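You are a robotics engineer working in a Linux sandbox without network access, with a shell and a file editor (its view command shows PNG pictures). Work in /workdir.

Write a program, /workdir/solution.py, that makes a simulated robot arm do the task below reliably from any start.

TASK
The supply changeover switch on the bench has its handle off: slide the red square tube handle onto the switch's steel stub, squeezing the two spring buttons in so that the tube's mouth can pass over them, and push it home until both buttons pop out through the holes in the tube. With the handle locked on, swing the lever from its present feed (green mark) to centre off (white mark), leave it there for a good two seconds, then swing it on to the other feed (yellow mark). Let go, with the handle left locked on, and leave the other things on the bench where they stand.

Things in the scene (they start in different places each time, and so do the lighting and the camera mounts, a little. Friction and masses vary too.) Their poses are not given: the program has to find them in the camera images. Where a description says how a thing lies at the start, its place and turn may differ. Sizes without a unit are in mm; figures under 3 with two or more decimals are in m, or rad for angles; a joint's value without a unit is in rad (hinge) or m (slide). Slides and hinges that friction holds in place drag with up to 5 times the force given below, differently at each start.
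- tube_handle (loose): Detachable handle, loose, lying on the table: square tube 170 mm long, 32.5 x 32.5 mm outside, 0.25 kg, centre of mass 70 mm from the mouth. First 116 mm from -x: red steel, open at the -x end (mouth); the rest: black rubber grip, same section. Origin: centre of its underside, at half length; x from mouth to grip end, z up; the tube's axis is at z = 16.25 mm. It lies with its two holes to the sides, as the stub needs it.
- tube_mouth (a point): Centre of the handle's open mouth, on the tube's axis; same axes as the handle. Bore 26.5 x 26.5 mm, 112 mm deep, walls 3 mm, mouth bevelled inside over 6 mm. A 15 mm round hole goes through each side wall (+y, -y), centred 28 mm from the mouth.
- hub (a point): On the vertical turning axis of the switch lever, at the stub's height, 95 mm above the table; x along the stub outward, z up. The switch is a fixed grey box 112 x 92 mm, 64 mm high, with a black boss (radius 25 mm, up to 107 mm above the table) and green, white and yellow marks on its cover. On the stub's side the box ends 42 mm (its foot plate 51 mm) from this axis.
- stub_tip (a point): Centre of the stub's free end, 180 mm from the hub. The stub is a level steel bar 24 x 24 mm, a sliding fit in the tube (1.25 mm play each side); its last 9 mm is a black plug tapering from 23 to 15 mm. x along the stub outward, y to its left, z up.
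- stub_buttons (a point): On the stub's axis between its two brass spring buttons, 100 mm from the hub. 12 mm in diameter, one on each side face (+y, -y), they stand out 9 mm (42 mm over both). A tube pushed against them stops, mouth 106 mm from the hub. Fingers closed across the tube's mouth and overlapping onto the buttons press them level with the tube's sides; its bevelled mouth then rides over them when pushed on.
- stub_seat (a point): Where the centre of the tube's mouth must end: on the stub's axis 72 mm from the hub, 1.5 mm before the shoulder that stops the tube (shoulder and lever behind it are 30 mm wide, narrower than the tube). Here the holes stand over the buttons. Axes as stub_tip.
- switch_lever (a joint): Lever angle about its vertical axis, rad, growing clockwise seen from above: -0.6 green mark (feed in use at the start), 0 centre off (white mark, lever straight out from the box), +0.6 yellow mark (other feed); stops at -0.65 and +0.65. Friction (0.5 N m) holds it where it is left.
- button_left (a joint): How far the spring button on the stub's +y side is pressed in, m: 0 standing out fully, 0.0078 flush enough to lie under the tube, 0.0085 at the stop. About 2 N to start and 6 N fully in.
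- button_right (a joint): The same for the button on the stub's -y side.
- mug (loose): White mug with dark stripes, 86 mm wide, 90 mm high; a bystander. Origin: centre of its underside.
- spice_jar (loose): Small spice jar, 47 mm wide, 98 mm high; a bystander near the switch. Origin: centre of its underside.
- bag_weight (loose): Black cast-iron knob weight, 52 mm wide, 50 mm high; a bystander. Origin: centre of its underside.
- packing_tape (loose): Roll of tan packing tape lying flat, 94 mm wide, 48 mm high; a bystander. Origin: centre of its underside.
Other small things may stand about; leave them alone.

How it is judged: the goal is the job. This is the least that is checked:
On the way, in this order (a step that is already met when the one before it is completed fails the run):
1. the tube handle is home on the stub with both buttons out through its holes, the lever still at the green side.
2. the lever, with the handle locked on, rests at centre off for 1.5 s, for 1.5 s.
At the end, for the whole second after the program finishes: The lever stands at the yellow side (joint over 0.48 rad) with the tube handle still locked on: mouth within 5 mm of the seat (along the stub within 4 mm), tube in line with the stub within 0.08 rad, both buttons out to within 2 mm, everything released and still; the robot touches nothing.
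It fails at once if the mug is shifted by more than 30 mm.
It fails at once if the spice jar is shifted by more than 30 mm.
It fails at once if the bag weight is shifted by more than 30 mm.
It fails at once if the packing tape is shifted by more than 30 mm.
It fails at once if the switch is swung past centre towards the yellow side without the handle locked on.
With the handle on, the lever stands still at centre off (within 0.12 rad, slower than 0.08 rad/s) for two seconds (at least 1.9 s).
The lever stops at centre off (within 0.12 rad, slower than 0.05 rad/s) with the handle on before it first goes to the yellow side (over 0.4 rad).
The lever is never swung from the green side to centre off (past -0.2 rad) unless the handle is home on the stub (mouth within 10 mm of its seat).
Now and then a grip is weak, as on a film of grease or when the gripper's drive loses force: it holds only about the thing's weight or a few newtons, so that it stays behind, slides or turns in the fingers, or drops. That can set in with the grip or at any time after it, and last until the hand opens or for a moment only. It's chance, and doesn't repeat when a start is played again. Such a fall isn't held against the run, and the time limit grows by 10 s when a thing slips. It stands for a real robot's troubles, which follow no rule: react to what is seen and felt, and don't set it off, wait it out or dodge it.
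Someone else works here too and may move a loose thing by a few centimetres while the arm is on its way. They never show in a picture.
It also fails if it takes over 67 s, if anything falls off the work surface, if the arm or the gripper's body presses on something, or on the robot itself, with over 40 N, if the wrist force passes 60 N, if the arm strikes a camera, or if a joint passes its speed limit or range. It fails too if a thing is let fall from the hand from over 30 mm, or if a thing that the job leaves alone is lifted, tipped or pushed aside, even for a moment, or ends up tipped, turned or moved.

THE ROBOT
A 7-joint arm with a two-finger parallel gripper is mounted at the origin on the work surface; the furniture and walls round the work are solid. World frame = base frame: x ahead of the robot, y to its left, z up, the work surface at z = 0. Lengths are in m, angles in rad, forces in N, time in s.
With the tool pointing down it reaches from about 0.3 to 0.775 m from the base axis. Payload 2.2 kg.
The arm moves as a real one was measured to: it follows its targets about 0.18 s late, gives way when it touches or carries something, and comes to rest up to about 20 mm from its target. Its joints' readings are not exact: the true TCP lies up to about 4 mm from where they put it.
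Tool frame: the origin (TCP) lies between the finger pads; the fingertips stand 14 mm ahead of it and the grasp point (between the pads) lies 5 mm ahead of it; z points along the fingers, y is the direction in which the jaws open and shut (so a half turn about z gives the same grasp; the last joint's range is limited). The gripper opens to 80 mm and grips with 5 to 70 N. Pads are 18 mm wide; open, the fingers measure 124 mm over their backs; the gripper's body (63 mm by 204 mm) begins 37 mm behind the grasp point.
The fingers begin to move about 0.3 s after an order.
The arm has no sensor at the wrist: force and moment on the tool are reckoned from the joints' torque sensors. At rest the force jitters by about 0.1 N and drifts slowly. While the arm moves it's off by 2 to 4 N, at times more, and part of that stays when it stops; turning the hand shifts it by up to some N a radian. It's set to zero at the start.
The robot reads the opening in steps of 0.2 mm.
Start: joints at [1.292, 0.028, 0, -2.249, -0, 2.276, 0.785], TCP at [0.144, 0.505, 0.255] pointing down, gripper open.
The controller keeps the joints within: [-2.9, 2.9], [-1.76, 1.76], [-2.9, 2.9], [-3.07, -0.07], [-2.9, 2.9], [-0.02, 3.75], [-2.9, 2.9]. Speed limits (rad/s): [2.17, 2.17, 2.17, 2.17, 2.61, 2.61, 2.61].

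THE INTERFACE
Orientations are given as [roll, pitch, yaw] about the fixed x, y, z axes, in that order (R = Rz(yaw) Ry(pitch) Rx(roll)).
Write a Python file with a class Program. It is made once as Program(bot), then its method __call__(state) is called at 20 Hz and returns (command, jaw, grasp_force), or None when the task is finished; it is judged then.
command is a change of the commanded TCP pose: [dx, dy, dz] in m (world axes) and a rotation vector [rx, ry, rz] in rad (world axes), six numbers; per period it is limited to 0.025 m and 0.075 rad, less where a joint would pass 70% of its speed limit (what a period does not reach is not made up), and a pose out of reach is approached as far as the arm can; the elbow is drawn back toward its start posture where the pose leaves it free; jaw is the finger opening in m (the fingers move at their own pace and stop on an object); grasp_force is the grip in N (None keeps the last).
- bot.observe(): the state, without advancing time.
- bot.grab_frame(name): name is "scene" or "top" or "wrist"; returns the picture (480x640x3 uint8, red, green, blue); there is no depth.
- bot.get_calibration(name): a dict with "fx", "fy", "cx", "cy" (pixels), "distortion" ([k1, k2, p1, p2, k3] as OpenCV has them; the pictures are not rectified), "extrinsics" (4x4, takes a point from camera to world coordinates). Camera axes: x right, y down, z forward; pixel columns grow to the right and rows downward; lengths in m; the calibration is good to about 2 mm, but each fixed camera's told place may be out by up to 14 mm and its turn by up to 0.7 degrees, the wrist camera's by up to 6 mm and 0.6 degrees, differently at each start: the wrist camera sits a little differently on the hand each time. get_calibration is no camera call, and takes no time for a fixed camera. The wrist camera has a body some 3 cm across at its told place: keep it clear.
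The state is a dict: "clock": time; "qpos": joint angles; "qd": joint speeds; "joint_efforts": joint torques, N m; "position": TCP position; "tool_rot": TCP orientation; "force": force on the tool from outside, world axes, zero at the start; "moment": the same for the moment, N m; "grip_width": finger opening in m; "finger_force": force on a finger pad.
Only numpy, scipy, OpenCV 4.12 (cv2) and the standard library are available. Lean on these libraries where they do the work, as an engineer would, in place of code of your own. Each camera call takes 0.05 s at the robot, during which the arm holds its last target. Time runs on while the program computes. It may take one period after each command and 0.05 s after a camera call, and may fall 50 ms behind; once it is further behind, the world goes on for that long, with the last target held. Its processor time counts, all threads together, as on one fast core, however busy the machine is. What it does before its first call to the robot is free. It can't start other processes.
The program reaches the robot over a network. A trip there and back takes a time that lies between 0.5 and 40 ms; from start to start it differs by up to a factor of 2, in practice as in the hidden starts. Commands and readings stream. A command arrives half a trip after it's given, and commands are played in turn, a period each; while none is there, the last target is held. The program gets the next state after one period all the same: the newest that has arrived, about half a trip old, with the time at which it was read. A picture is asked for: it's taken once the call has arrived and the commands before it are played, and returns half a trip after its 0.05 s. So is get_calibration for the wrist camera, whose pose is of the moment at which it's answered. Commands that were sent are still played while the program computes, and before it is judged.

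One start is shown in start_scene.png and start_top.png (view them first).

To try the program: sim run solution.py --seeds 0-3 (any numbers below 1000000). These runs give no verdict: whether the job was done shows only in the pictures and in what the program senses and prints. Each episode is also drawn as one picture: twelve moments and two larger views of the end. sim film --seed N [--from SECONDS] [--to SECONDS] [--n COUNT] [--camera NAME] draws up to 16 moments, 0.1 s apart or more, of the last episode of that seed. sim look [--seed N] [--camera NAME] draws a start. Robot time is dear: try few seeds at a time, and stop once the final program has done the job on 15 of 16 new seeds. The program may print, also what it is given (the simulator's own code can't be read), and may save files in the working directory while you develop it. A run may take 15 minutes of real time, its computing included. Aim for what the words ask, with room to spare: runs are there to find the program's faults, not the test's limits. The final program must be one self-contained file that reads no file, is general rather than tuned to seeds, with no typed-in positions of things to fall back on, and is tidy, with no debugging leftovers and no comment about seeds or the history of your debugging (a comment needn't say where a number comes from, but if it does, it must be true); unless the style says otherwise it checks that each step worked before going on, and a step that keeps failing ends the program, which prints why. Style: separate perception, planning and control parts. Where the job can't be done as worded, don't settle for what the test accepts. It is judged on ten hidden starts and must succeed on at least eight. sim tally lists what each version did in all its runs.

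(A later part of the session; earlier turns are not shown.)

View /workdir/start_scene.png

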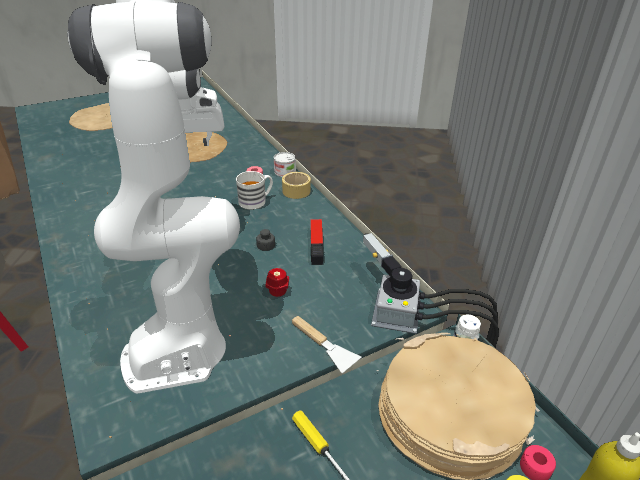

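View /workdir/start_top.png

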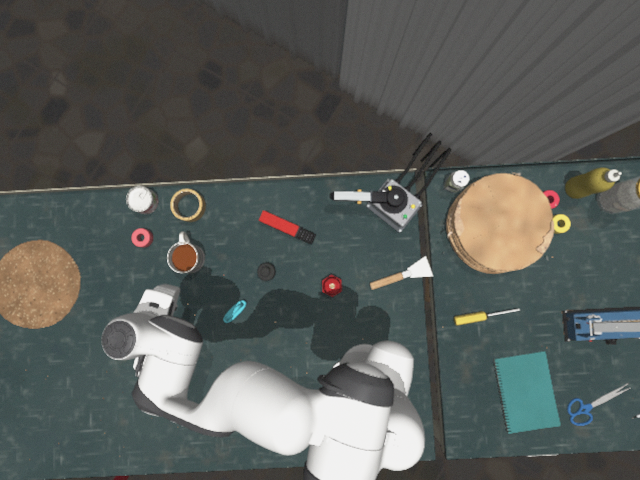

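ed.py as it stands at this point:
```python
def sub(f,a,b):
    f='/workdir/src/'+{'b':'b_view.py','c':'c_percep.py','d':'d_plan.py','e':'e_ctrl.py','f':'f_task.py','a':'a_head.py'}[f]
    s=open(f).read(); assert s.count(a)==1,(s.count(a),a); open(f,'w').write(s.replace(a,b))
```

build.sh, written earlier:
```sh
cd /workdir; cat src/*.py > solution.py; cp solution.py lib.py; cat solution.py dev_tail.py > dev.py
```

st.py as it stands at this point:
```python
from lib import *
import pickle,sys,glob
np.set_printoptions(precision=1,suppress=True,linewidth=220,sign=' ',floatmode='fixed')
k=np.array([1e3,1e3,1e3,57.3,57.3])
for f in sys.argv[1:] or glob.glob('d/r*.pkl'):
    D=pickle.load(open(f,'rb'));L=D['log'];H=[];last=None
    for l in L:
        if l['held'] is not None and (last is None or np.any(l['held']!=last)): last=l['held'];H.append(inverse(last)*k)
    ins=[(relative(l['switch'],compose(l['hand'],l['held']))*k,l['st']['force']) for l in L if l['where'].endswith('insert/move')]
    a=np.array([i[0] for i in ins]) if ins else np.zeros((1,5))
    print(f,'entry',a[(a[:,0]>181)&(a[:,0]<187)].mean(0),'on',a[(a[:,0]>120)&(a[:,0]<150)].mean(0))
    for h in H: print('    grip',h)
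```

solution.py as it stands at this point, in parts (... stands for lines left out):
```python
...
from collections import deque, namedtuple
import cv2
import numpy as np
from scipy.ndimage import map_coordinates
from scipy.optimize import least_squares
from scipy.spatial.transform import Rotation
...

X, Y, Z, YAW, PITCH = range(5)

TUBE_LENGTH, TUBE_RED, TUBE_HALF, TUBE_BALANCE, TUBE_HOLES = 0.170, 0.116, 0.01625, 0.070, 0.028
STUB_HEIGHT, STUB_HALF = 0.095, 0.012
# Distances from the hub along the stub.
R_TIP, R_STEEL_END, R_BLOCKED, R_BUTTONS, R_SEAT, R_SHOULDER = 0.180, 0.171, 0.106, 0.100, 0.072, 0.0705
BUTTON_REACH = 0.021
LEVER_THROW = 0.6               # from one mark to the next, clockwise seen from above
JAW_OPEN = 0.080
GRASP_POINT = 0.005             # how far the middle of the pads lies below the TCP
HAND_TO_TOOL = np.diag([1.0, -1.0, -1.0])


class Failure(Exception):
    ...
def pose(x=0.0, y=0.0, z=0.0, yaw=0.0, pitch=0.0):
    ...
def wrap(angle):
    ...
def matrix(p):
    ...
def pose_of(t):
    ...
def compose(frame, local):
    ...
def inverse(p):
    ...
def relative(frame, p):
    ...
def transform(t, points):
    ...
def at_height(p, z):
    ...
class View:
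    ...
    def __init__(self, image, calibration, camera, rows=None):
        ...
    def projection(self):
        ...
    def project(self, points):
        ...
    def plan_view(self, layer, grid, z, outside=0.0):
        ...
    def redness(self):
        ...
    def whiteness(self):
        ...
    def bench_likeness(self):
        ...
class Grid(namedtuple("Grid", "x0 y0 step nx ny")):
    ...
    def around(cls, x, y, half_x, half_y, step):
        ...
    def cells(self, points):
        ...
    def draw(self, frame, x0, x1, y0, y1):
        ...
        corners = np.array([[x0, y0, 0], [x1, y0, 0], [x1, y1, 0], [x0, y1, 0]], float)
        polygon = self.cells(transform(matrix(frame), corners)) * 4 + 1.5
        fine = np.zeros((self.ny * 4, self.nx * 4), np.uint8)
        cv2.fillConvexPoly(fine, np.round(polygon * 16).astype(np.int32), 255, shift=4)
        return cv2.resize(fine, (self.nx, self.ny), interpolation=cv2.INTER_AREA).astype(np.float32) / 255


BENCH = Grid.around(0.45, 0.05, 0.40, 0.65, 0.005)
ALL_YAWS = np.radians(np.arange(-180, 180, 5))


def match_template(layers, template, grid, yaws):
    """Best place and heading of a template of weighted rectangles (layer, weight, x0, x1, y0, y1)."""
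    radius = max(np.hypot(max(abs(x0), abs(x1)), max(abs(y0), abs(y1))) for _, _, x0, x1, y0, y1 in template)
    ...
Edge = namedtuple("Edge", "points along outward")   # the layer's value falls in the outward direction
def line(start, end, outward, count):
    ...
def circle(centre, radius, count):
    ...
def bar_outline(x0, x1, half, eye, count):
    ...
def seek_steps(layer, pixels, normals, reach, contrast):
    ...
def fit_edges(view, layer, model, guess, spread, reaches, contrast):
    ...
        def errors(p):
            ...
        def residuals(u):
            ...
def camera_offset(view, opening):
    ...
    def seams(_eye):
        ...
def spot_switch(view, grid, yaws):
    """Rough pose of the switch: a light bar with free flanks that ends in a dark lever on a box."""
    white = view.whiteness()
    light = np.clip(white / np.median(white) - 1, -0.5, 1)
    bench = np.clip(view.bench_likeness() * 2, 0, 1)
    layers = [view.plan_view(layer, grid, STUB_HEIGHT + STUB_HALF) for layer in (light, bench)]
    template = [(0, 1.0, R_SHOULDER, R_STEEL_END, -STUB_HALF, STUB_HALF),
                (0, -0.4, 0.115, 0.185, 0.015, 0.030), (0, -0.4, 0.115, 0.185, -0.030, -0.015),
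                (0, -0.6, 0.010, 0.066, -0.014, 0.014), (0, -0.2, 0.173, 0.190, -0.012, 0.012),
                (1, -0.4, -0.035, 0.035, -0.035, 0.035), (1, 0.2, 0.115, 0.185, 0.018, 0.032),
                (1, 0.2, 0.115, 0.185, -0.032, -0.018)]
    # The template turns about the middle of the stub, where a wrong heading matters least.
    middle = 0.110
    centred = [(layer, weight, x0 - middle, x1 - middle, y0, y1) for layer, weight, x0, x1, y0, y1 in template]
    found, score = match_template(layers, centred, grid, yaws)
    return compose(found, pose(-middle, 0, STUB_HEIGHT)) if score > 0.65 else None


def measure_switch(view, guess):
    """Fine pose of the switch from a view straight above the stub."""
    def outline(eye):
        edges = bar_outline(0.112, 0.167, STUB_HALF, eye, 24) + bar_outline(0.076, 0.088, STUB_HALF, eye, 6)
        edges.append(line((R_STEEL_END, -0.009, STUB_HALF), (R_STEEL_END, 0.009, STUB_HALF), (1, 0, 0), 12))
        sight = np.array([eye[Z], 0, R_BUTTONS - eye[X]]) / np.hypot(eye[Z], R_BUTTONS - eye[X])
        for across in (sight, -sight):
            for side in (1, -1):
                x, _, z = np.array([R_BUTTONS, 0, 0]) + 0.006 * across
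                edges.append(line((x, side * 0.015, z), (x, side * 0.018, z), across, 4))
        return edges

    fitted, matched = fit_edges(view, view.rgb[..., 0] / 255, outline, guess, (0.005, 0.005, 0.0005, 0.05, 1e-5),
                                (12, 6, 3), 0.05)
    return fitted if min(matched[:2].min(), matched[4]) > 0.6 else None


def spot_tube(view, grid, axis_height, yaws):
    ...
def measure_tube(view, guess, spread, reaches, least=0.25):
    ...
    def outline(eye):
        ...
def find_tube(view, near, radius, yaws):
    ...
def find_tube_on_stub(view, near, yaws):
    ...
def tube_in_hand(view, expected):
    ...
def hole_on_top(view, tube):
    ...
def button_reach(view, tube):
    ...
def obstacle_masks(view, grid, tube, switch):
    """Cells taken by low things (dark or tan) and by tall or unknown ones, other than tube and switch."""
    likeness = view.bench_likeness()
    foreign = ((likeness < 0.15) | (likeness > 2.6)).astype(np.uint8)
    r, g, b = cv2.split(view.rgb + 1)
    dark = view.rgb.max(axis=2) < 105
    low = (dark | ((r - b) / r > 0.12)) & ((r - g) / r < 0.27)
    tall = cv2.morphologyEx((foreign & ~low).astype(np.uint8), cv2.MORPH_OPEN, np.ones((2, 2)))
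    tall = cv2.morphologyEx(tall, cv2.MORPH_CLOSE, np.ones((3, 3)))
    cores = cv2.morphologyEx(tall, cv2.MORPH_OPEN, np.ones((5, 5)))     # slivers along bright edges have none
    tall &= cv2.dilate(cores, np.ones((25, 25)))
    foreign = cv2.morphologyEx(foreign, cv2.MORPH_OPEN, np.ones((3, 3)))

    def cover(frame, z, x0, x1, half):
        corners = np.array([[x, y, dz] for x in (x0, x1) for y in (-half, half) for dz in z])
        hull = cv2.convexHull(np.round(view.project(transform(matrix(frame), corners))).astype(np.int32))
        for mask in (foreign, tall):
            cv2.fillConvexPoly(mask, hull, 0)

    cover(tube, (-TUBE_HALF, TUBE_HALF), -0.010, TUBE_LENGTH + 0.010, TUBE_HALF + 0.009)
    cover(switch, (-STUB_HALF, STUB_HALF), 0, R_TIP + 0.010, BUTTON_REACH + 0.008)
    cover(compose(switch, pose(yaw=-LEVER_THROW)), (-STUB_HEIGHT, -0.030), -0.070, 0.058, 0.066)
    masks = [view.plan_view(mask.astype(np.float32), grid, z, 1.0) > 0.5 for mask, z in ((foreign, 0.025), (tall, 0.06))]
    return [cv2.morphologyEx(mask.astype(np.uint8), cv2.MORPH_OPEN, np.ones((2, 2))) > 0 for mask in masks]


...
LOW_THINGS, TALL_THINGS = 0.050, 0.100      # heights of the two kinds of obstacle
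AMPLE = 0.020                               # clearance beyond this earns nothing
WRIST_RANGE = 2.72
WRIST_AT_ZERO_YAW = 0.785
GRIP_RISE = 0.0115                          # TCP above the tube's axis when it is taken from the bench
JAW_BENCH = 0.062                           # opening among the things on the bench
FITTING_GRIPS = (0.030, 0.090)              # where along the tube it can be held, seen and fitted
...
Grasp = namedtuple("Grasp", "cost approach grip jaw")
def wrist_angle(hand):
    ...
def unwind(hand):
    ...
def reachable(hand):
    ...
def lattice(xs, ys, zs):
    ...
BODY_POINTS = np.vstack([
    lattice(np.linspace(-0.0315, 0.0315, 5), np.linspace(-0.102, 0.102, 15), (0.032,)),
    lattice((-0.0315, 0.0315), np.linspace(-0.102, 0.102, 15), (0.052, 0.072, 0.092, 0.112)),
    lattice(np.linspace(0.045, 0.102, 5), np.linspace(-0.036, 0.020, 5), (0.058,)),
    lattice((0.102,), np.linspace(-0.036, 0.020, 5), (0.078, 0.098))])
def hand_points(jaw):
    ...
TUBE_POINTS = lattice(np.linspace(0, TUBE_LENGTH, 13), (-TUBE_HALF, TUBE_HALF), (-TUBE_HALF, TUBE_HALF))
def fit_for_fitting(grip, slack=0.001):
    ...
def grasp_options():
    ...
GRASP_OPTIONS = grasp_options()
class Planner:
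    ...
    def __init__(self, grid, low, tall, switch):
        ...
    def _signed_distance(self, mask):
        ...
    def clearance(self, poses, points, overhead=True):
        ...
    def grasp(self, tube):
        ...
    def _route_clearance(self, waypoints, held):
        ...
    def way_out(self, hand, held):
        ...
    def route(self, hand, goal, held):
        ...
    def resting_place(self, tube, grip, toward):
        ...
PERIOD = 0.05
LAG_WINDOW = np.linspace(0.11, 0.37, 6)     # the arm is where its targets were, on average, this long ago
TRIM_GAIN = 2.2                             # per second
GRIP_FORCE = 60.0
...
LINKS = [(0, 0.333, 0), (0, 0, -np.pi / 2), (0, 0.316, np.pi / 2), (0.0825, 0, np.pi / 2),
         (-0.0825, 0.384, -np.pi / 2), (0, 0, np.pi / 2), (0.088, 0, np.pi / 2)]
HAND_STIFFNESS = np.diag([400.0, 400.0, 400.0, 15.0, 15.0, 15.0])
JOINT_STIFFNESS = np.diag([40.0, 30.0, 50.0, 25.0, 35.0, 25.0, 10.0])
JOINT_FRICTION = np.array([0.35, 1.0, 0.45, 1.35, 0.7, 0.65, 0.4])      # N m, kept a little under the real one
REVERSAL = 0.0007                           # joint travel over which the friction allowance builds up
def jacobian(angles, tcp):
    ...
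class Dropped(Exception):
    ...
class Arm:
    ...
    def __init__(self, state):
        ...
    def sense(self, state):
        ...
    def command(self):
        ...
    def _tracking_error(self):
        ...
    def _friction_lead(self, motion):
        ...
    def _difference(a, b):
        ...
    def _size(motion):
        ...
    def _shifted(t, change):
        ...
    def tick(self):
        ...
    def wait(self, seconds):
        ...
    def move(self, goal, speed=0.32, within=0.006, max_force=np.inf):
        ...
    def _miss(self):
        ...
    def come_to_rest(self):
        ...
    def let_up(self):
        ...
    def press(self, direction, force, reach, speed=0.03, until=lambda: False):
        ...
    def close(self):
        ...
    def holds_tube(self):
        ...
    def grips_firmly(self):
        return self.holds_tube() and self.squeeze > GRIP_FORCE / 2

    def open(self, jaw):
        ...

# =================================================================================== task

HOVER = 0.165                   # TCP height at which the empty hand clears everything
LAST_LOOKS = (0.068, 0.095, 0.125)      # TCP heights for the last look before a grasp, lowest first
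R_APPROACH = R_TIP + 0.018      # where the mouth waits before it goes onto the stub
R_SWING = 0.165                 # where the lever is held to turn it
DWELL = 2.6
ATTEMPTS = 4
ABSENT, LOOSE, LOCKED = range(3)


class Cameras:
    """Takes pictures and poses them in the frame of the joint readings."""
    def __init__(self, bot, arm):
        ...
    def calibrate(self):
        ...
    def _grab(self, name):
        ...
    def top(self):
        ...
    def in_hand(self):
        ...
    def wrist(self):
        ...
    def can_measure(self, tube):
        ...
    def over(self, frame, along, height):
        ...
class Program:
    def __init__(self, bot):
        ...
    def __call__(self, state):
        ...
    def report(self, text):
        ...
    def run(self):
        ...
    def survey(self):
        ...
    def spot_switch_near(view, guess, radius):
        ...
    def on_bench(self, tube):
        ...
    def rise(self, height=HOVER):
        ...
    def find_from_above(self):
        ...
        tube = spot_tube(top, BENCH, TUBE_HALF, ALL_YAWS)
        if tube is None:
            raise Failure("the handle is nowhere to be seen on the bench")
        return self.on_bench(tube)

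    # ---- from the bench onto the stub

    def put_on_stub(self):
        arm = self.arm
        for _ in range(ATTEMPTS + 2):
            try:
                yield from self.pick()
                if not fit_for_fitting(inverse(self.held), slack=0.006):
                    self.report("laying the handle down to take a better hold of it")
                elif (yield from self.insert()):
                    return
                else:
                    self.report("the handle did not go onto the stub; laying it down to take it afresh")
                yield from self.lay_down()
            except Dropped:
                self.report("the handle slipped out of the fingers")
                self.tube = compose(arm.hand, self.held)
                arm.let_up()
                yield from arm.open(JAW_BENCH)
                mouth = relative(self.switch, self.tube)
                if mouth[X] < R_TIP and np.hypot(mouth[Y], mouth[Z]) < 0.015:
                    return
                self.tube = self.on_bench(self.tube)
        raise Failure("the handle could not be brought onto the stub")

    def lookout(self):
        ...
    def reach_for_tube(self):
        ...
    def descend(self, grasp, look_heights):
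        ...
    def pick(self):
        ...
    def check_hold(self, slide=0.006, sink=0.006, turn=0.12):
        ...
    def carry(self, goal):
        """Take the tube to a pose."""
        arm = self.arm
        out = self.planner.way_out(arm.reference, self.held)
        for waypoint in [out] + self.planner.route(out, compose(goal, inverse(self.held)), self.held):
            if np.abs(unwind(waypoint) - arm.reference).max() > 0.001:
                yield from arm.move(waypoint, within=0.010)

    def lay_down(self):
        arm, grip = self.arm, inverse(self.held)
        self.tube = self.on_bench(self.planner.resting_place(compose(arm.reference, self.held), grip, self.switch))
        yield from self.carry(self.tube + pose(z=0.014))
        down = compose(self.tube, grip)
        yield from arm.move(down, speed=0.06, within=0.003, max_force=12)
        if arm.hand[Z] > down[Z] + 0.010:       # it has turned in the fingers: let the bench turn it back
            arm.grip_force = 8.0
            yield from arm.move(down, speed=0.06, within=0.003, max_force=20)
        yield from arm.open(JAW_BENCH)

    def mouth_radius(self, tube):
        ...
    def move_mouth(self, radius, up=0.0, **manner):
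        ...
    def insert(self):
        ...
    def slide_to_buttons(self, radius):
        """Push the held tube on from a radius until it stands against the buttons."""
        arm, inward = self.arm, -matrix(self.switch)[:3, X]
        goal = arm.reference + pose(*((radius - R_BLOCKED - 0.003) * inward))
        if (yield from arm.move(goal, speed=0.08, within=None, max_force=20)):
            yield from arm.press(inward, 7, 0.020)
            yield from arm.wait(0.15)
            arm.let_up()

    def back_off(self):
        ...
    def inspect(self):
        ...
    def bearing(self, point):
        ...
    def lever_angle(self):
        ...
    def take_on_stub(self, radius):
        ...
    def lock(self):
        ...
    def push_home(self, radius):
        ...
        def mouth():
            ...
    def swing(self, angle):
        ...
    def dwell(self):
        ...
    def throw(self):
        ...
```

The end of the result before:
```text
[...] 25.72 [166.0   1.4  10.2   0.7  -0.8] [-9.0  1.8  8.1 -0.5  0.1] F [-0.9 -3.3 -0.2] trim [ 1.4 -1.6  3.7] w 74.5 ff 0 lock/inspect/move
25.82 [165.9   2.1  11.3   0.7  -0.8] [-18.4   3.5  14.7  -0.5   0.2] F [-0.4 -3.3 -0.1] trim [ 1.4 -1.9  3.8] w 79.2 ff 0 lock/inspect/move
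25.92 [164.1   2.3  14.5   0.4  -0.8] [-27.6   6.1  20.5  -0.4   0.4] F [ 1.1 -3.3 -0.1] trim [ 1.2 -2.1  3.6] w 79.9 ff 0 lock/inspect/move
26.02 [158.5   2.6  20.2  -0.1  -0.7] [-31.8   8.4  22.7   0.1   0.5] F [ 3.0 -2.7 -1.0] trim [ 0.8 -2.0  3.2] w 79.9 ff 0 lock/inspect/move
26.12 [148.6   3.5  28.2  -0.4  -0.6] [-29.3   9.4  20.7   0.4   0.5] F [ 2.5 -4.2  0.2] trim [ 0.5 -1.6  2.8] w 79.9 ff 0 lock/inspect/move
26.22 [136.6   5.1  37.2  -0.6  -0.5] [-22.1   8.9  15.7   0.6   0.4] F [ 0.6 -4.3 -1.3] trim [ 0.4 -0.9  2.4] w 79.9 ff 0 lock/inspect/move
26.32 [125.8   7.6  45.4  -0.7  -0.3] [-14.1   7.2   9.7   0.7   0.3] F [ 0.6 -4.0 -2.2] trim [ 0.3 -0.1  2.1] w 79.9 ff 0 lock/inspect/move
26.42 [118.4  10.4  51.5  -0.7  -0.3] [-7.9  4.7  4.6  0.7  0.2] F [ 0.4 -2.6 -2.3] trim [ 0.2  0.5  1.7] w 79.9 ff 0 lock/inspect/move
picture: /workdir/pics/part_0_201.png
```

```bash
cd /workdir; python3 - <<'E'
import pickle,glob,numpy as np
for f in glob.glob('d/r*.pkl')+glob.glob('old/r*.pkl'):
    L=pickle.load(open(f,'rb'))['log']
    print(f,[(k,int(min([l['st']['finger_force'] for l in L if k in l['where']] or [-1]))) for k in ('carry','insert/move','buttons/','push_home/press','swing')])
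from ed import sub
sub('e','self.squeeze > GRIP_FORCE / 2','self.squeeze > 0.88 * GRIP_FORCE')
sub('f','arm.press(inward, 7, 0.020)','arm.press(inward, 7, 0.035)')
sub('f','DWELL = 2.6','DWELL = 2.4                     # seconds at centre off')
E
sh build.sh; awk 'length>120{print FILENAME": "FNR}' solution.py; python3 -m pyflakes solution.py 2>&1 | head; sed -n '/= control/,/from the bench onto the stub/p' solution.py
```

```text
d/r6316.pkl [('carry', 59), ('insert/move', 29), ('buttons/', 59), ('push_home/press', 47), ('swing', 0)]
d/r87551.pkl [('carry', 59), ('insert/move', 59), ('buttons/', 59), ('push_home/press', 59), ('swing', 59)]
d/r99123.pkl [('carry', 59), ('insert/move', 59), ('buttons/', 59), ('push_home/press', 59), ('swing', 59)]
d/r7836.pkl [('carry', 59), ('insert/move', 59), ('buttons/', 0), ('push_home/press', 59), ('swing', 59)]
d/r18435.pkl [('carry', 59), ('insert/move', 0), ('buttons/', 59), ('push_home/press', 59), ('swing', 59)]
d/r6789.pkl [('carry', 0), ('insert/move', 59), ('buttons/', 59), ('push_home/press', 59), ('swing', 59)]
d/r34251.pkl [('carry', 59), ('insert/move', 59), ('buttons/', 59), ('push_home/press', 59), ('swing', 59)]
d/r11235.pkl [('carry', 59), ('insert/move', 59), ('buttons/', 59), ('push_home/press', 59), ('swing', 59)]
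old/r28941.pkl [('carry', 59), ('insert/move', 59), ('buttons/', 59), ('push_home/press', 59), ('swing', 59)]
old/r52281.pkl [('carry', 59), ('insert/move', 59), ('buttons/', 59), ('push_home/press', 59), ('swing', 6)]
old/r57061.pkl [('carry', 59), ('insert/move', 59), ('buttons/', 59), ('push_home/press', 59), ('swing', 59)]
old/r87549.pkl [('carry', -1), ('insert/move', -1), ('buttons/', -1), ('push_home/press', -1), ('swing', -1)]
old/r15781.pkl [('carry', 18), ('insert/move', 59), ('buttons/', 59), ('push_home/press', 59), ('swing', 59)]
old/r10531.pkl [('carry', 59), ('insert/move', 59), ('buttons/', 25), ('push_home/press', 59), ('swing', 59)]
old/r55690.pkl [('carry', 59), ('insert/move', 59), ('buttons/', 60), ('push_home/press', 59), ('swing', 59)]
old/r98162.pkl [('carry', 59), ('insert/move', 59), ('buttons/', 59), ('push_home/press', 59), ('swing', 59)]
solution.py: 402
# ================================================================================ control

PERIOD = 0.05
LAG_WINDOW = np.linspace(0.11, 0.37, 6)     # the arm is where its targets were, on average, this long ago
TRIM_GAIN = 2.2                             # per second
GRIP_FORCE = 60.0

# The arm's links (modified Denavit-Hartenberg a, d, alpha) and a model of its servo.
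LINKS = [(0, 0.333, 0), (0, 0, -np.pi / 2), (0, 0.316, np.pi / 2), (0.0825, 0, np.pi / 2),
         (-0.0825, 0.384, -np.pi / 2), (0, 0, np.pi / 2), (0.088, 0, np.pi / 2)]
HAND_STIFFNESS = np.diag([400.0, 400.0, 400.0, 15.0, 15.0, 15.0])
JOINT_STIFFNESS = np.diag([40.0, 30.0, 50.0, 25.0, 35.0, 25.0, 10.0])
JOINT_FRICTION = np.array([0.35, 1.0, 0.45, 1.35, 0.7, 0.65, 0.4])      # N m, kept a little under the real one
REVERSAL = 0.0007                           # joint travel over which the friction allowance builds up


def jacobian(angles, tcp):
    t, columns = np.eye(4), []
    for (a, d, alpha), angle in zip(LINKS, angles):
        ca, sa, c, s = np.cos(alpha), np.sin(alpha), np.cos(angle), np.sin(angle)
        t = t @ np.array([[c, -s, 0, a], [s * ca, c * ca, -sa, -sa * d], [s * sa, c * sa, ca, ca * d], [0, 0, 0, 1]])
        columns.append(np.r_[np.cross(t[:3, 2], tcp - t[:3, 3]), t[:3, 2]])
    return np.array(columns).T


class Dropped(Exception):
    """The fingers have closed on nothing while carrying the tube."""


class Arm:
    """Steers the hand along a reference pose.  Its motions are generators that yield once a period.

    Friction and load leave the arm short of its target.  So the target leads the reference by what
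    the joints' friction takes, and in free space an integrator (the trim) removes the rest of the
    error.  In contact the trim is frozen and the arm acts as a spring.
    """

    def __init__(self, state):
        self.hand = pose(yaw=state["tool_rot"][2])
        self.sense(state)
        self.reference = self.hand.copy()
        self.jaw, self.grip_force = JAW_OPEN, GRIP_FORCE
        self.trimming = True
        self.carrying = False
        self._trim = np.zeros(6)
        self._sliding = np.zeros(7)         # which way each joint is being driven, -1 to 1
        self._target = self.frame.copy()
        self._history = deque([np.r_[self.clock, self.reference]], maxlen=30)

    def sense(self, state):
        self.clock = state["clock"]
        self.frame = np.eye(4)
        self.frame[:3, :3] = Rotation.from_euler("xyz", state["tool_rot"]).as_matrix() @ HAND_TO_TOOL
        self.frame[:3, 3] = state["position"]
        hand = pose_of(self.frame)
        hand[YAW] = self.hand[YAW] + wrap(hand[YAW] - self.hand[YAW])
        self.hand = hand
        self.force = np.array(state["force"])
        self.width, self.squeeze = state["grip_width"], state["finger_force"]
        self._jacobian = jacobian(state["qpos"], hand[:3])
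        self.speed = self._size(self._jacobian @ state["qd"])

    def command(self):
        """The change of target for this period."""
        reference, previous = matrix(self.reference), self._history[-1][1:]
        error = self._tracking_error() if self.trimming else np.zeros(6)
        self._history.extend([np.r_[self.clock - 1e-3, previous], np.r_[self.clock, self.reference]])
        correction = TRIM_GAIN * PERIOD * error
        self._trim += correction
        lead = self._friction_lead(self._difference(reference, matrix(previous)) + correction)
        step = self._difference(self._shifted(reference, self._trim + lead), self._target)
        for part, most in ((slice(0, 3), 0.0245), (slice(3, 6), 0.074)):
            step[part] *= most / max(np.linalg.norm(step[part]), most)
        self._target = self._shifted(self._target, step)
        return step

    def _tracking_error(self):
        """How far the hand is from where it should be by now, allowing for its lag."""
        times, *tracks = np.array(self._history).T
        recent = np.array([np.interp(self.clock - LAG_WINDOW, times, track) for track in tracks]).T
        velocity = self._difference(matrix(recent[0]), matrix(recent[-1])) / np.ptp(LAG_WINDOW)
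        error = self._difference(matrix(recent.mean(axis=0)), self.frame)
        for part, slow, most in ((slice(0, 3), 0.02, 0.015), (slice(3, 6), 0.1, 0.05)):
            # Along the motion, the error is mostly uncertainty about the lag.
            v, e = velocity[part], error[part]
            error[part] = np.clip(e - v * (e @ v) / (v @ v + slow ** 2), -most, most)
        return error

    def _friction_lead(self, motion):
        """Offset of the target that overcomes the joints' friction for a wanted motion of the hand."""
        j = self._jacobian
        self._sliding = np.clip(self._sliding + np.linalg.pinv(j) @ motion / REVERSAL, -1, 1)
        return j @ np.linalg.solve(j.T @ HAND_STIFFNESS @ j + JOINT_STIFFNESS, JOINT_FRICTION * self._sliding)

    @staticmethod
    def _difference(a, b):
        return np.r_[a[:3, 3] - b[:3, 3], Rotation.from_matrix(a[:3, :3] @ b[:3, :3].T).as_rotvec()]

    @staticmethod
    def _size(motion):
        """Size of a motion, a turn counting as at the end of an 8 cm lever."""
        return max(np.linalg.norm(motion[:3]), 0.08 * np.linalg.norm(motion[3:]))

    @staticmethod
    def _shifted(t, change):
        result = t.copy()
        result[:3, :3] = Rotation.from_rotvec(change[3:]).as_matrix() @ t[:3, :3]
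        result[:3, 3] += change[:3]
        return result

    def tick(self):
        yield
        if self.carrying and self.width < 2 * TUBE_HALF - 0.006:
            self.carrying = False
            raise Dropped

    def wait(self, seconds):
        end = self.clock + seconds
        while self.clock < end:
            yield from self.tick()

    def move(self, goal, speed=0.32, within=0.006, max_force=np.inf):
        """Go straight to goal and wait until the hand is within reach of it (None: do not wait).

        Returns False if the force on the hand changed by more than max_force on the way.
        """
        start, goal, rest_force = self.reference.copy(), unwind(goal), self.force
        change = goal - start
        cruise = max(np.linalg.norm(change[:3]) / speed, np.linalg.norm(change[YAW:]) / 1.3,
                     abs(wrist_angle(goal) - wrist_angle(start)) / 1.55)
        # A long, tapering stop keeps the arm from overshooting.
        taper = np.linspace(1, 0, int(np.clip(3 * cruise, 0.15, 0.7) / PERIOD) + 1, endpoint=False)
        taper[:2] *= (0.4, 0.8)
        profile = np.convolve(np.ones(int(cruise / PERIOD) + 1), taper)
        for share in np.cumsum(profile) / profile.sum():
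            self.reference = start + share * change
            yield from self.tick()
            if np.linalg.norm(self.force - rest_force) > max_force:
                self.let_up()
                return False
        deadline = self.clock + 1.6
        while within is not None and self.clock < deadline and self._miss() > within:
            yield from self.tick()
            if np.linalg.norm(self.force - rest_force) > max_force:
                self.let_up()
                return False
        return True

    def _miss(self):
        """Distance from the reference, with an allowance for the hand's coasting on."""
        return self._size(self._difference(matrix(self.reference), self.frame)) + 0.06 * self.speed

    def come_to_rest(self):
        deadline = self.clock + 1.0
        while self.speed > 0.015 and self.clock < deadline:
            yield from self.tick()

    def let_up(self):
        """Take the spring load off whatever the hand is pushing."""
        self.reference = self.hand.copy()
        self._history.append(np.r_[self.clock, self.reference])
        self._sliding[:] = 0

    def press(self, direction, force, reach, speed=0.03, until=lambda: False):
        """Push along a direction until it takes the given force, the reference has gone reach, or until()."""
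        rest_force, start = self.force, self.reference.copy()
        for travel in np.arange(speed * PERIOD, reach, speed * PERIOD):
            self.reference = start + pose(*(travel * direction))
            yield from self.tick()
            if (rest_force - self.force) @ direction > force or until():
                return

    def close(self):
        """Close the jaws; returns whether they came to rest across the tube."""
        self.jaw, self.grip_force, self.trimming = 0.0, GRIP_FORCE, False
        yield from self.wait(0.45)
        for _ in range(20):
            before = self.width
            yield from self.wait(0.08)
            if abs(self.width - before) < 0.0005:
                break
        return self.holds_tube()

    def holds_tube(self):
        return abs(self.width - 2 * TUBE_HALF) < 0.002

    def grips_firmly(self):
        return self.holds_tube() and self.squeeze > 0.88 * GRIP_FORCE

    def open(self, jaw):
        self.jaw, self.carrying = jaw, False
        deadline = self.clock + 1.5
        while self.clock < deadline and self.width < min(jaw - 0.002, 0.050):
            yield from self.tick()
        self.trimming = True


# =================================================================================== task

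HOVER = 0.165                   # TCP height at which the empty hand clears everything
LAST_LOOKS = (0.068, 0.095, 0.125)      # TCP heights for the last look before a grasp, lowest first
R_APPROACH = R_TIP + 0.018      # where the mouth waits before it goes onto the stub
R_SWING = 0.165                 # where the lever is held to turn it
DWELL = 2.4                     # seconds at centre off
ATTEMPTS = 4
ABSENT, LOOSE, LOCKED = range(3)


class Cameras:
    """Takes pictures and poses them in the frame of the joint readings."""

    def __init__(self, bot, arm):
        self.bot, self.arm = bot, arm
        self.lens = bot.get_calibration("wrist")
        arm.sense(bot.observe())
        self.mount = np.linalg.solve(arm.frame, self.lens["extrinsics"])
        self.rows = None

    def calibrate(self):
        """Correct the wrist camera's mount on the open fingers; returns whether they were made out."""
        view = self.in_hand()
        offset = camera_offset(view, min(self.arm.width, JAW_OPEN))
        if offset is not None:
            self.mount[:3, 3] += offset
            # The gripper's body hides the picture from here down.
            self.rows = int(view.project(np.array([[0.022, 0.0, 0.035]]) - offset)[0, 1]) - 8
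        return offset is not None

    def _grab(self, name):
        image = self.bot.grab_frame(name)
        self.arm.sense(self.bot.observe())
        return image

    def top(self):
        calibration = self.bot.get_calibration("top")
        return View(self._grab("top"), calibration, calibration["extrinsics"])

    def in_hand(self):
        return View(self._grab("wrist"), self.lens, self.mount, self.rows)

    def wrist(self):
        yield from self.arm.come_to_rest()
        before = self.arm.frame
        image = self._grab("wrist")
        return View(image, self.lens, (before + self.arm.frame) / 2 @ self.mount, self.rows)

    def can_measure(self, tube):
        """Whether the wrist camera sees an end and a fair length of the red part of a tube at this pose in the hand."""
        ridge = transform(np.linalg.solve(self.mount, matrix(tube)),
                          np.linspace((0, 0, TUBE_HALF), (TUBE_RED, 0, TUBE_HALF), 24))
        row = self.lens["cy"] + self.lens["fy"] * ridge[:, Y] / ridge[:, Z]
        in_view = (ridge[:, Z] > 0) & (row > 15) & (row < min(self.rows, 2 * self.lens["cy"]) - 15)
        return in_view.sum() >= 6 and (in_view[0] or in_view[-1])

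    def over(self, frame, along, height):
        """Hand pose at a height that puts the wrist camera straight above a point on a frame's x axis."""
        return at_height(compose(frame, pose(along - self.mount[X, 3], -self.mount[Y, 3])), height)


class Program:
    def __init__(self, bot):
        self.arm = Arm(bot.observe())
        self.cameras = Cameras(bot, self.arm)
        self.home = self.arm.hand.copy()
        self.planner = None
        self.switch = None          # pose of the lever as last seen
        self.green_yaw = None
        self.bench_z = 0.0          # height of the bench by the joint readings
        self.top_shift = np.zeros(3)
        self.tube = None            # pose of the tube as last seen
        self.held = None            # its pose in the hand
        self.steps = self.run()

    def __call__(self, state):
        self.arm.sense(state)
        try:
            next(self.steps)
        except StopIteration:
            return None
        except Failure as failure:
            self.report(f"giving up: {failure}")
            return None
        return self.arm.command(), self.arm.jaw, self.arm.grip_force

    def report(self, text):
        print(f"{self.arm.clock:5.1f} s  {text}")

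    def run(self):
        yield from self.survey()
        for _ in range(ATTEMPTS):
            yield from self.put_on_stub()
            if (yield from self.lock()):
                break
            self.report("the handle has come off the stub")
            self.tube = self.on_bench(self.tube)
        else:
            raise Failure("the handle does not stay on the stub")
        yield from self.throw()
        self.report("done: lever at the yellow mark, handle locked on")

    # ---- finding things

    def survey(self):
        arm, cameras = self.arm, self.cameras
        top = cameras.top()
        rough = spot_switch(top, BENCH, ALL_YAWS)
        tube = spot_tube(top, BENCH, TUBE_HALF, ALL_YAWS)
        if rough is None or tube is None:
            raise Failure("the top camera does not show both the switch and the handle")
        rough = self.spot_switch_near(top, rough, 0.012)
        guess, calibrated = rough, cameras.calibrate()
        for _ in range(ATTEMPTS):
            yield from arm.move(cameras.over(guess, 0.160, 0.235), within=0.012)
            view = yield from cameras.wrist()
            calibrated = calibrated or cameras.calibrate()
            guess = self.spot_switch_near(view, guess, 0.045)
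            yield from arm.move(cameras.over(guess, 0.160, 0.185), within=0.005)
            self.switch = measure_switch((yield from cameras.wrist()), guess)
            if calibrated and self.switch is not None:
                break
        else:
            raise Failure("the wrist camera cannot make out the stub or the fingers")
        self.green_yaw = self.switch[YAW]
        self.bench_z = self.switch[Z] - STUB_HEIGHT

        # The stub, seen by both cameras, shows how far the top camera is out.
        middle = pose(0.110)
        self.top_shift[:2] = (compose(self.switch, middle) - compose(rough, middle))[:2]
        top.camera[:3, 3] += self.top_shift
        self.tube = self.on_bench(tube + pose(*self.top_shift))
        grid = Grid.around(0.45, 0.05, 0.40, 0.65, 0.004)
        self.planner = Planner(grid, *obstacle_masks(top, grid, self.tube, self.switch), self.switch)

    @staticmethod
    def spot_switch_near(view, guess, radius):
        middle = compose(guess, pose(0.110))
        grid = Grid.around(middle[X], middle[Y], radius + 0.15, radius + 0.15, 0.002)
        found = spot_switch(view, grid, guess[YAW] + np.radians(np.arange(-4.5, 4.6, 1.5)))
        if found is None:
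            raise Failure("the switch is not where it was first seen")
        return found

    def on_bench(self, tube):
        return pose(tube[X], tube[Y], self.bench_z + TUBE_HALF, tube[YAW])

    def rise(self, height=HOVER):
        if self.arm.reference[Z] < height - 0.005:
            yield from self.arm.move(at_height(self.arm.reference, height), within=0.025)

    def find_from_above(self):
        """Take the arm out of the top camera's way and find the tube with it."""
        yield from self.arm.move(self.home, within=0.02)
        top = self.cameras.top()
        top.camera[:3, 3] += self.top_shift
        tube = spot_tube(top, BENCH, TUBE_HALF, ALL_YAWS)
        if tube is None:
            raise Failure("the handle is nowhere to be seen on the bench")
        return self.on_bench(tube)

    # ---- from the bench onto the stub
```

```bash
cd /workdir; python3 - <<'E'
from ed import sub
f=open('src/f_task.py').read();c=open('src/c_percep.py').read()
a=f.index('class Cameras:');b=f.index('class Program:');cam=f[a:b];f=f[:a]+f[b:]
a=f.index('    @staticmethod\n    def spot_switch_near');b=f.index('    def on_bench')
f=f[:a]+f[b:];f=f.replace('self.spot_switch_near','spot_switch_near')
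f=f.replace('''        grid = Grid.around(0.45, 0.05, 0.40, 0.65, 0.004)
        self.planner = Planner(grid, *obstacle_masks(top, grid, self.tube, self.switch), self.switch)''','''        self.planner = Planner(OBSTACLE_GRID, *obstacle_masks(top, OBSTACLE_GRID, self.tube, self.switch), self.switch)''')
f=f.replace('''        middle = pose(0.110)
''','''        middle = pose(R_MIDDLE)
''').replace('BENCH, ALL_YAWS','SEARCH_GRID, ALL_YAWS').replace('top, BENCH, TUBE_HALF','top, SEARCH_GRID, TUBE_HALF')
f=f.replace('''    def survey(self):
''','''    def survey(self):
        """Find switch, tube and obstacles from above, then measure the switch from close by."""
''').replace('''    def put_on_stub(self):
''','''    def put_on_stub(self):
        """Bring the tube from the bench onto the stub, by way of a second grasp where the first will not do."""
''').replace('''    def lay_down(self):
''','''    def lay_down(self):
        """Put the held tube on a free part of the bench, turned so that it can be taken for fitting."""
''').replace('''class Program:
''','''class Program:
    """The job, step by step.  Each step is a generator that checks its own result."""

''').replace('''    def rise(self, height=HOVER):
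        if self.arm.reference[Z] < height - 0.005:
            yield from self.arm.move(at_height(self.arm.reference, height), within=0.025)''','''    def rise(self):
        if self.arm.reference[Z] < HOVER - 0.005:
            yield from self.arm.move(at_height(self.arm.reference, HOVER), within=0.025)''')
c=c.replace('def measure_switch(','''def spot_switch_near(view, guess, radius):
    """The same, more finely, within radius of an earlier guess."""
    middle = compose(guess, pose(R_MIDDLE))
    grid = Grid.around(middle[X], middle[Y], radius + 0.15, radius + 0.15, 0.002)
    found = spot_switch(view, grid, guess[YAW] + np.radians(np.arange(-4.5, 4.6, 1.5)))
    if found is None:
        raise Failure("the switch is not where it was first seen")
    return found


def measure_switch(''').replace('''    middle = 0.110
    centred = [(layer, weight, x0 - middle, x1 - middle, y0, y1) for layer, weight, x0, x1, y0, y1 in template]''','''    centred = [(layer, weight, x0 - R_MIDDLE, x1 - R_MIDDLE, y0, y1) for layer, weight, x0, x1, y0, y1 in template]''').replace('pose(-middle, 0, STUB_HEIGHT)','pose(-R_MIDDLE, 0, STUB_HEIGHT)')
c=c.replace('''    masks = [view.plan_view(mask.astype(np.float32), grid, z, 1.0) > 0.5 for mask, z in ((foreign, 0.025), (tall, 0.06))]''','''    masks = [view.plan_view(mask.astype(np.float32), grid, z, 1.0) > 0.5
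             for mask, z in ((foreign, 0.025), (tall, 0.06))]''')
c=c.replace('"""Cells taken by low things (dark or tan) and by tall or unknown ones, other than tube and switch."""','''"""Cells taken by anything but tube and switch, and those of them that may be tall.

    Dark and tan things (weight, tape, the bench's rim) count as low, all others as tall.
    """''')
open('src/f_task.py','w').write(f);open('src/c_percep.py','w').write(c+cam)
sub('a','BUTTON_REACH = 0.021','R_MIDDLE = 0.110\nBUTTON_REACH = 0.021')
sub('b','BENCH = Grid.around(0.45, 0.05, 0.40, 0.65, 0.005)','# Both cover the work surface in front of the arm, as far as it reaches.\nSEARCH_GRID = Grid.around(0.45, 0.05, 0.40, 0.65, 0.005)\nOBSTACLE_GRID = Grid.around(0.45, 0.05, 0.40, 0.65, 0.004)')
sub('e','# N m, kept a little under the real one','# N m, a little under what was measured')
sub('e','''        for share in np.cumsum(profile) / profile.sum():
            self.reference = start + share * change
            yield from self.tick()
            if np.linalg.norm(self.force - rest_force) > max_force:
                self.let_up()
                return False
        deadline = self.clock + 1.6
        while within is not None and self.clock < deadline and self._miss() > within:
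            yield from self.tick()
''','''        shares = np.r_[np.cumsum(profile) / profile.sum(), np.ones(int(SETTLING / PERIOD))]
        for count, share in enumerate(shares):
            if count >= len(profile) and (within is None or self._miss() <= within):
                break
            self.reference = start + share * change
            yield from self.tick()
''')
sub('e','GRIP_FORCE = 60.0','SETTLING = 1.6                              # longest wait for the hand to arrive, s\nGRIP_FORCE = 60.0')
E
sh build.sh; awk 'length>120{print FILENAME": "FNR}' solution.py; python3 -m pyflakes solution.py; wc -l solution.py; sim run solution.py --seeds 1000-1007 > v1.txt; grep -v "brass out to 0.0" v1.txt
```

```text
1251 solution.py
seed 1000: ran (62.7 s, 1.62 s of it while the program computed)
  peaks (forces smoothed over 0.04 s; joint_speed as a share of its limit): {'wrist_N': 10.28, 'joint_speed': 0.48}; upsets: ['tube_handle was moved 30 mm at 2.2 s']
  printed:
     10.6 s  laying the handle down to take a better hold of it
     22.9 s  the fingers have no good hold of the handle
     29.1 s  the fingers have no good hold of the handle
     50.1 s  mouth 72.0 mm from the hub, lever at -0.61 rad, brass out to 21.3 and 21.3 mm
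     57.2 s  rested at centre off (-0.00 rad)
     61.3 s  mouth 73.2 mm from the hub, lever at +0.59 rad, brass out to 20.5 and 22.0 mm
     61.3 s  done: lever at the yellow mark, handle locked on
seed 1001: ran (37.03 s, 0.82 s of it while the program computed)
  peaks (forces smoothed over 0.04 s; joint_speed as a share of its limit): {'wrist_N': 10.39, 'joint_speed': 0.29}; upsets: ['tube_handle was moved 31 mm at 5.0 s']
  printed:
     24.5 s  mouth 72.3 mm from the hub, lever at -0.61 rad, brass out to 21.5 and 21.0 mm
     31.7 s  rested at centre off (-0.00 rad)
     35.7 s  mouth 72.8 mm from the hub, lever at +0.58 rad, brass out to 20.5 and 22.3 mm
     35.7 s  done: lever at the yellow mark, handle locked on
seed 1002: ran (52.55 s, 1.26 s of it while the program computed)
  peaks (forces smoothed over 0.04 s; joint_speed as a share of its limit): {'wrist_N': 10.14, 'joint_speed': 0.5}
  printed:
     10.7 s  laying the handle down to take a better hold of it
     39.9 s  mouth 72.3 mm from the hub, lever at -0.61 rad, brass out to 21.5 and 21.3 mm
     47.2 s  rested at centre off (-0.01 rad)
     51.2 s  mouth 73.9 mm from the hub, lever at +0.58 rad, brass out to 20.8 and 22.3 mm
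     51.2 s  done: lever at the yellow mark, handle locked on
seed 1003: ran (53.49 s, 1.19 s of it while the program computed)
  peaks (forces smoothed over 0.04 s; joint_speed as a share of its limit): {'wrist_N': 10.33, 'joint_speed': 0.48}; upsets: ['tube_handle was moved 34 mm at 2.1 s']
  printed:
     11.7 s  laying the handle down to take a better hold of it
     40.8 s  mouth 72.5 mm from the hub, lever at -0.61 rad, brass out to 20.5 and 22.3 mm
     48.1 s  rested at centre off (-0.00 rad)
     52.2 s  mouth 74.1 mm from the hub, lever at +0.59 rad, brass out to 20.8 and 21.8 mm
     52.2 s  done: lever at the yellow mark, handle locked on
seed 1004: ran (70.52 s, 1.59 s of it while the program computed)
  peaks (forces smoothed over 0.04 s; joint_speed as a share of its limit): {'wrist_N': 10.35, 'joint_speed': 0.52}; upsets: ['tube_handle was moved 32 mm at 2.7 s']
  printed:
     11.9 s  the fingers have no good hold of the handle
     22.2 s  the fingers have no good hold of the handle
     30.0 s  laying the handle down to take a better hold of it
     57.8 s  mouth 72.3 mm from the hub, lever at -0.61 rad, brass out to 21.0 and 21.8 mm
     65.2 s  rested at centre off (-0.00 rad)
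     69.2 s  mouth 72.9 mm from the hub, lever at +0.59 rad, brass out to 20.5 and 22.0 mm
     69.2 s  done: lever at the yellow mark, handle locked on
seed 1005: ran (38.27 s, 1.01 s of it while the program computed)
  peaks (forces smoothed over 0.04 s; joint_speed as a share of its limit): {'wrist_N': 10.77, 'joint_speed': 0.41}
  printed:
     25.8 s  mouth 72.4 mm from the hub, lever at -0.61 rad, brass out to 21.0 and 21.5 mm
     33.0 s  rested at centre off (-0.01 rad)
     37.0 s  mouth 73.6 mm from the hub, lever at +0.59 rad, brass out to 20.5 and 22.0 mm
     37.0 s  done: lever at the yellow mark, handle locked on
seed 1006: ran (7.84 s, 1.0 s of it while the program computed)
  peaks (forces smoothed over 0.04 s; joint_speed as a share of its limit): {'wrist_N': 1.11, 'joint_speed': 0.34}; upsets: ['tube_handle was moved 27 mm at 5.0 s']
  printed:
      6.3 s  giving up: there is no room for the hand anywhere along the handle
seed 1007: ran (57.08 s, 1.68 s of it while the program computed)
  peaks (forces smoothed over 0.04 s; joint_speed as a share of its limit): {'wrist_N': 11.08, 'joint_speed': 0.52}; upsets: ['tube_handle was moved 19 mm at 2.1 s']
  printed:
      8.0 s  the handle has been moved
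     14.2 s  laying the handle down to take a better hold of it
     44.4 s  mouth 72.0 mm from the hub, lever at -0.61 rad, brass out to 21.3 and 21.3 mm
     51.6 s  rested at centre off (-0.00 rad)
     55.8 s  mouth 73.7 mm from the hub, lever at +0.58 rad, brass out to 20.3 and 22.0 mm
     55.8 s  done: lever at the yellow mark, handle locked on
seed 1000 drawn, picture: /workdir/pics/film_42_1000.png
seed 1001 drawn, picture: /workdir/pics/film_42_1001.png
seed 1002 drawn, picture: /workdir/pics/film_42_1002.png
seed 1003 drawn, picture: /workdir/pics/film_42_1003.png
seed 1004 drawn, picture: /workdir/pics/film_42_1004.png
seed 1005 drawn, picture: /workdir/pics/film_42_1005.png
seed 1006 drawn, picture: /workdir/pics/film_42_1006.png
seed 1007 drawn, picture: /workdir/pics/film_42_1007.png
8 run
```

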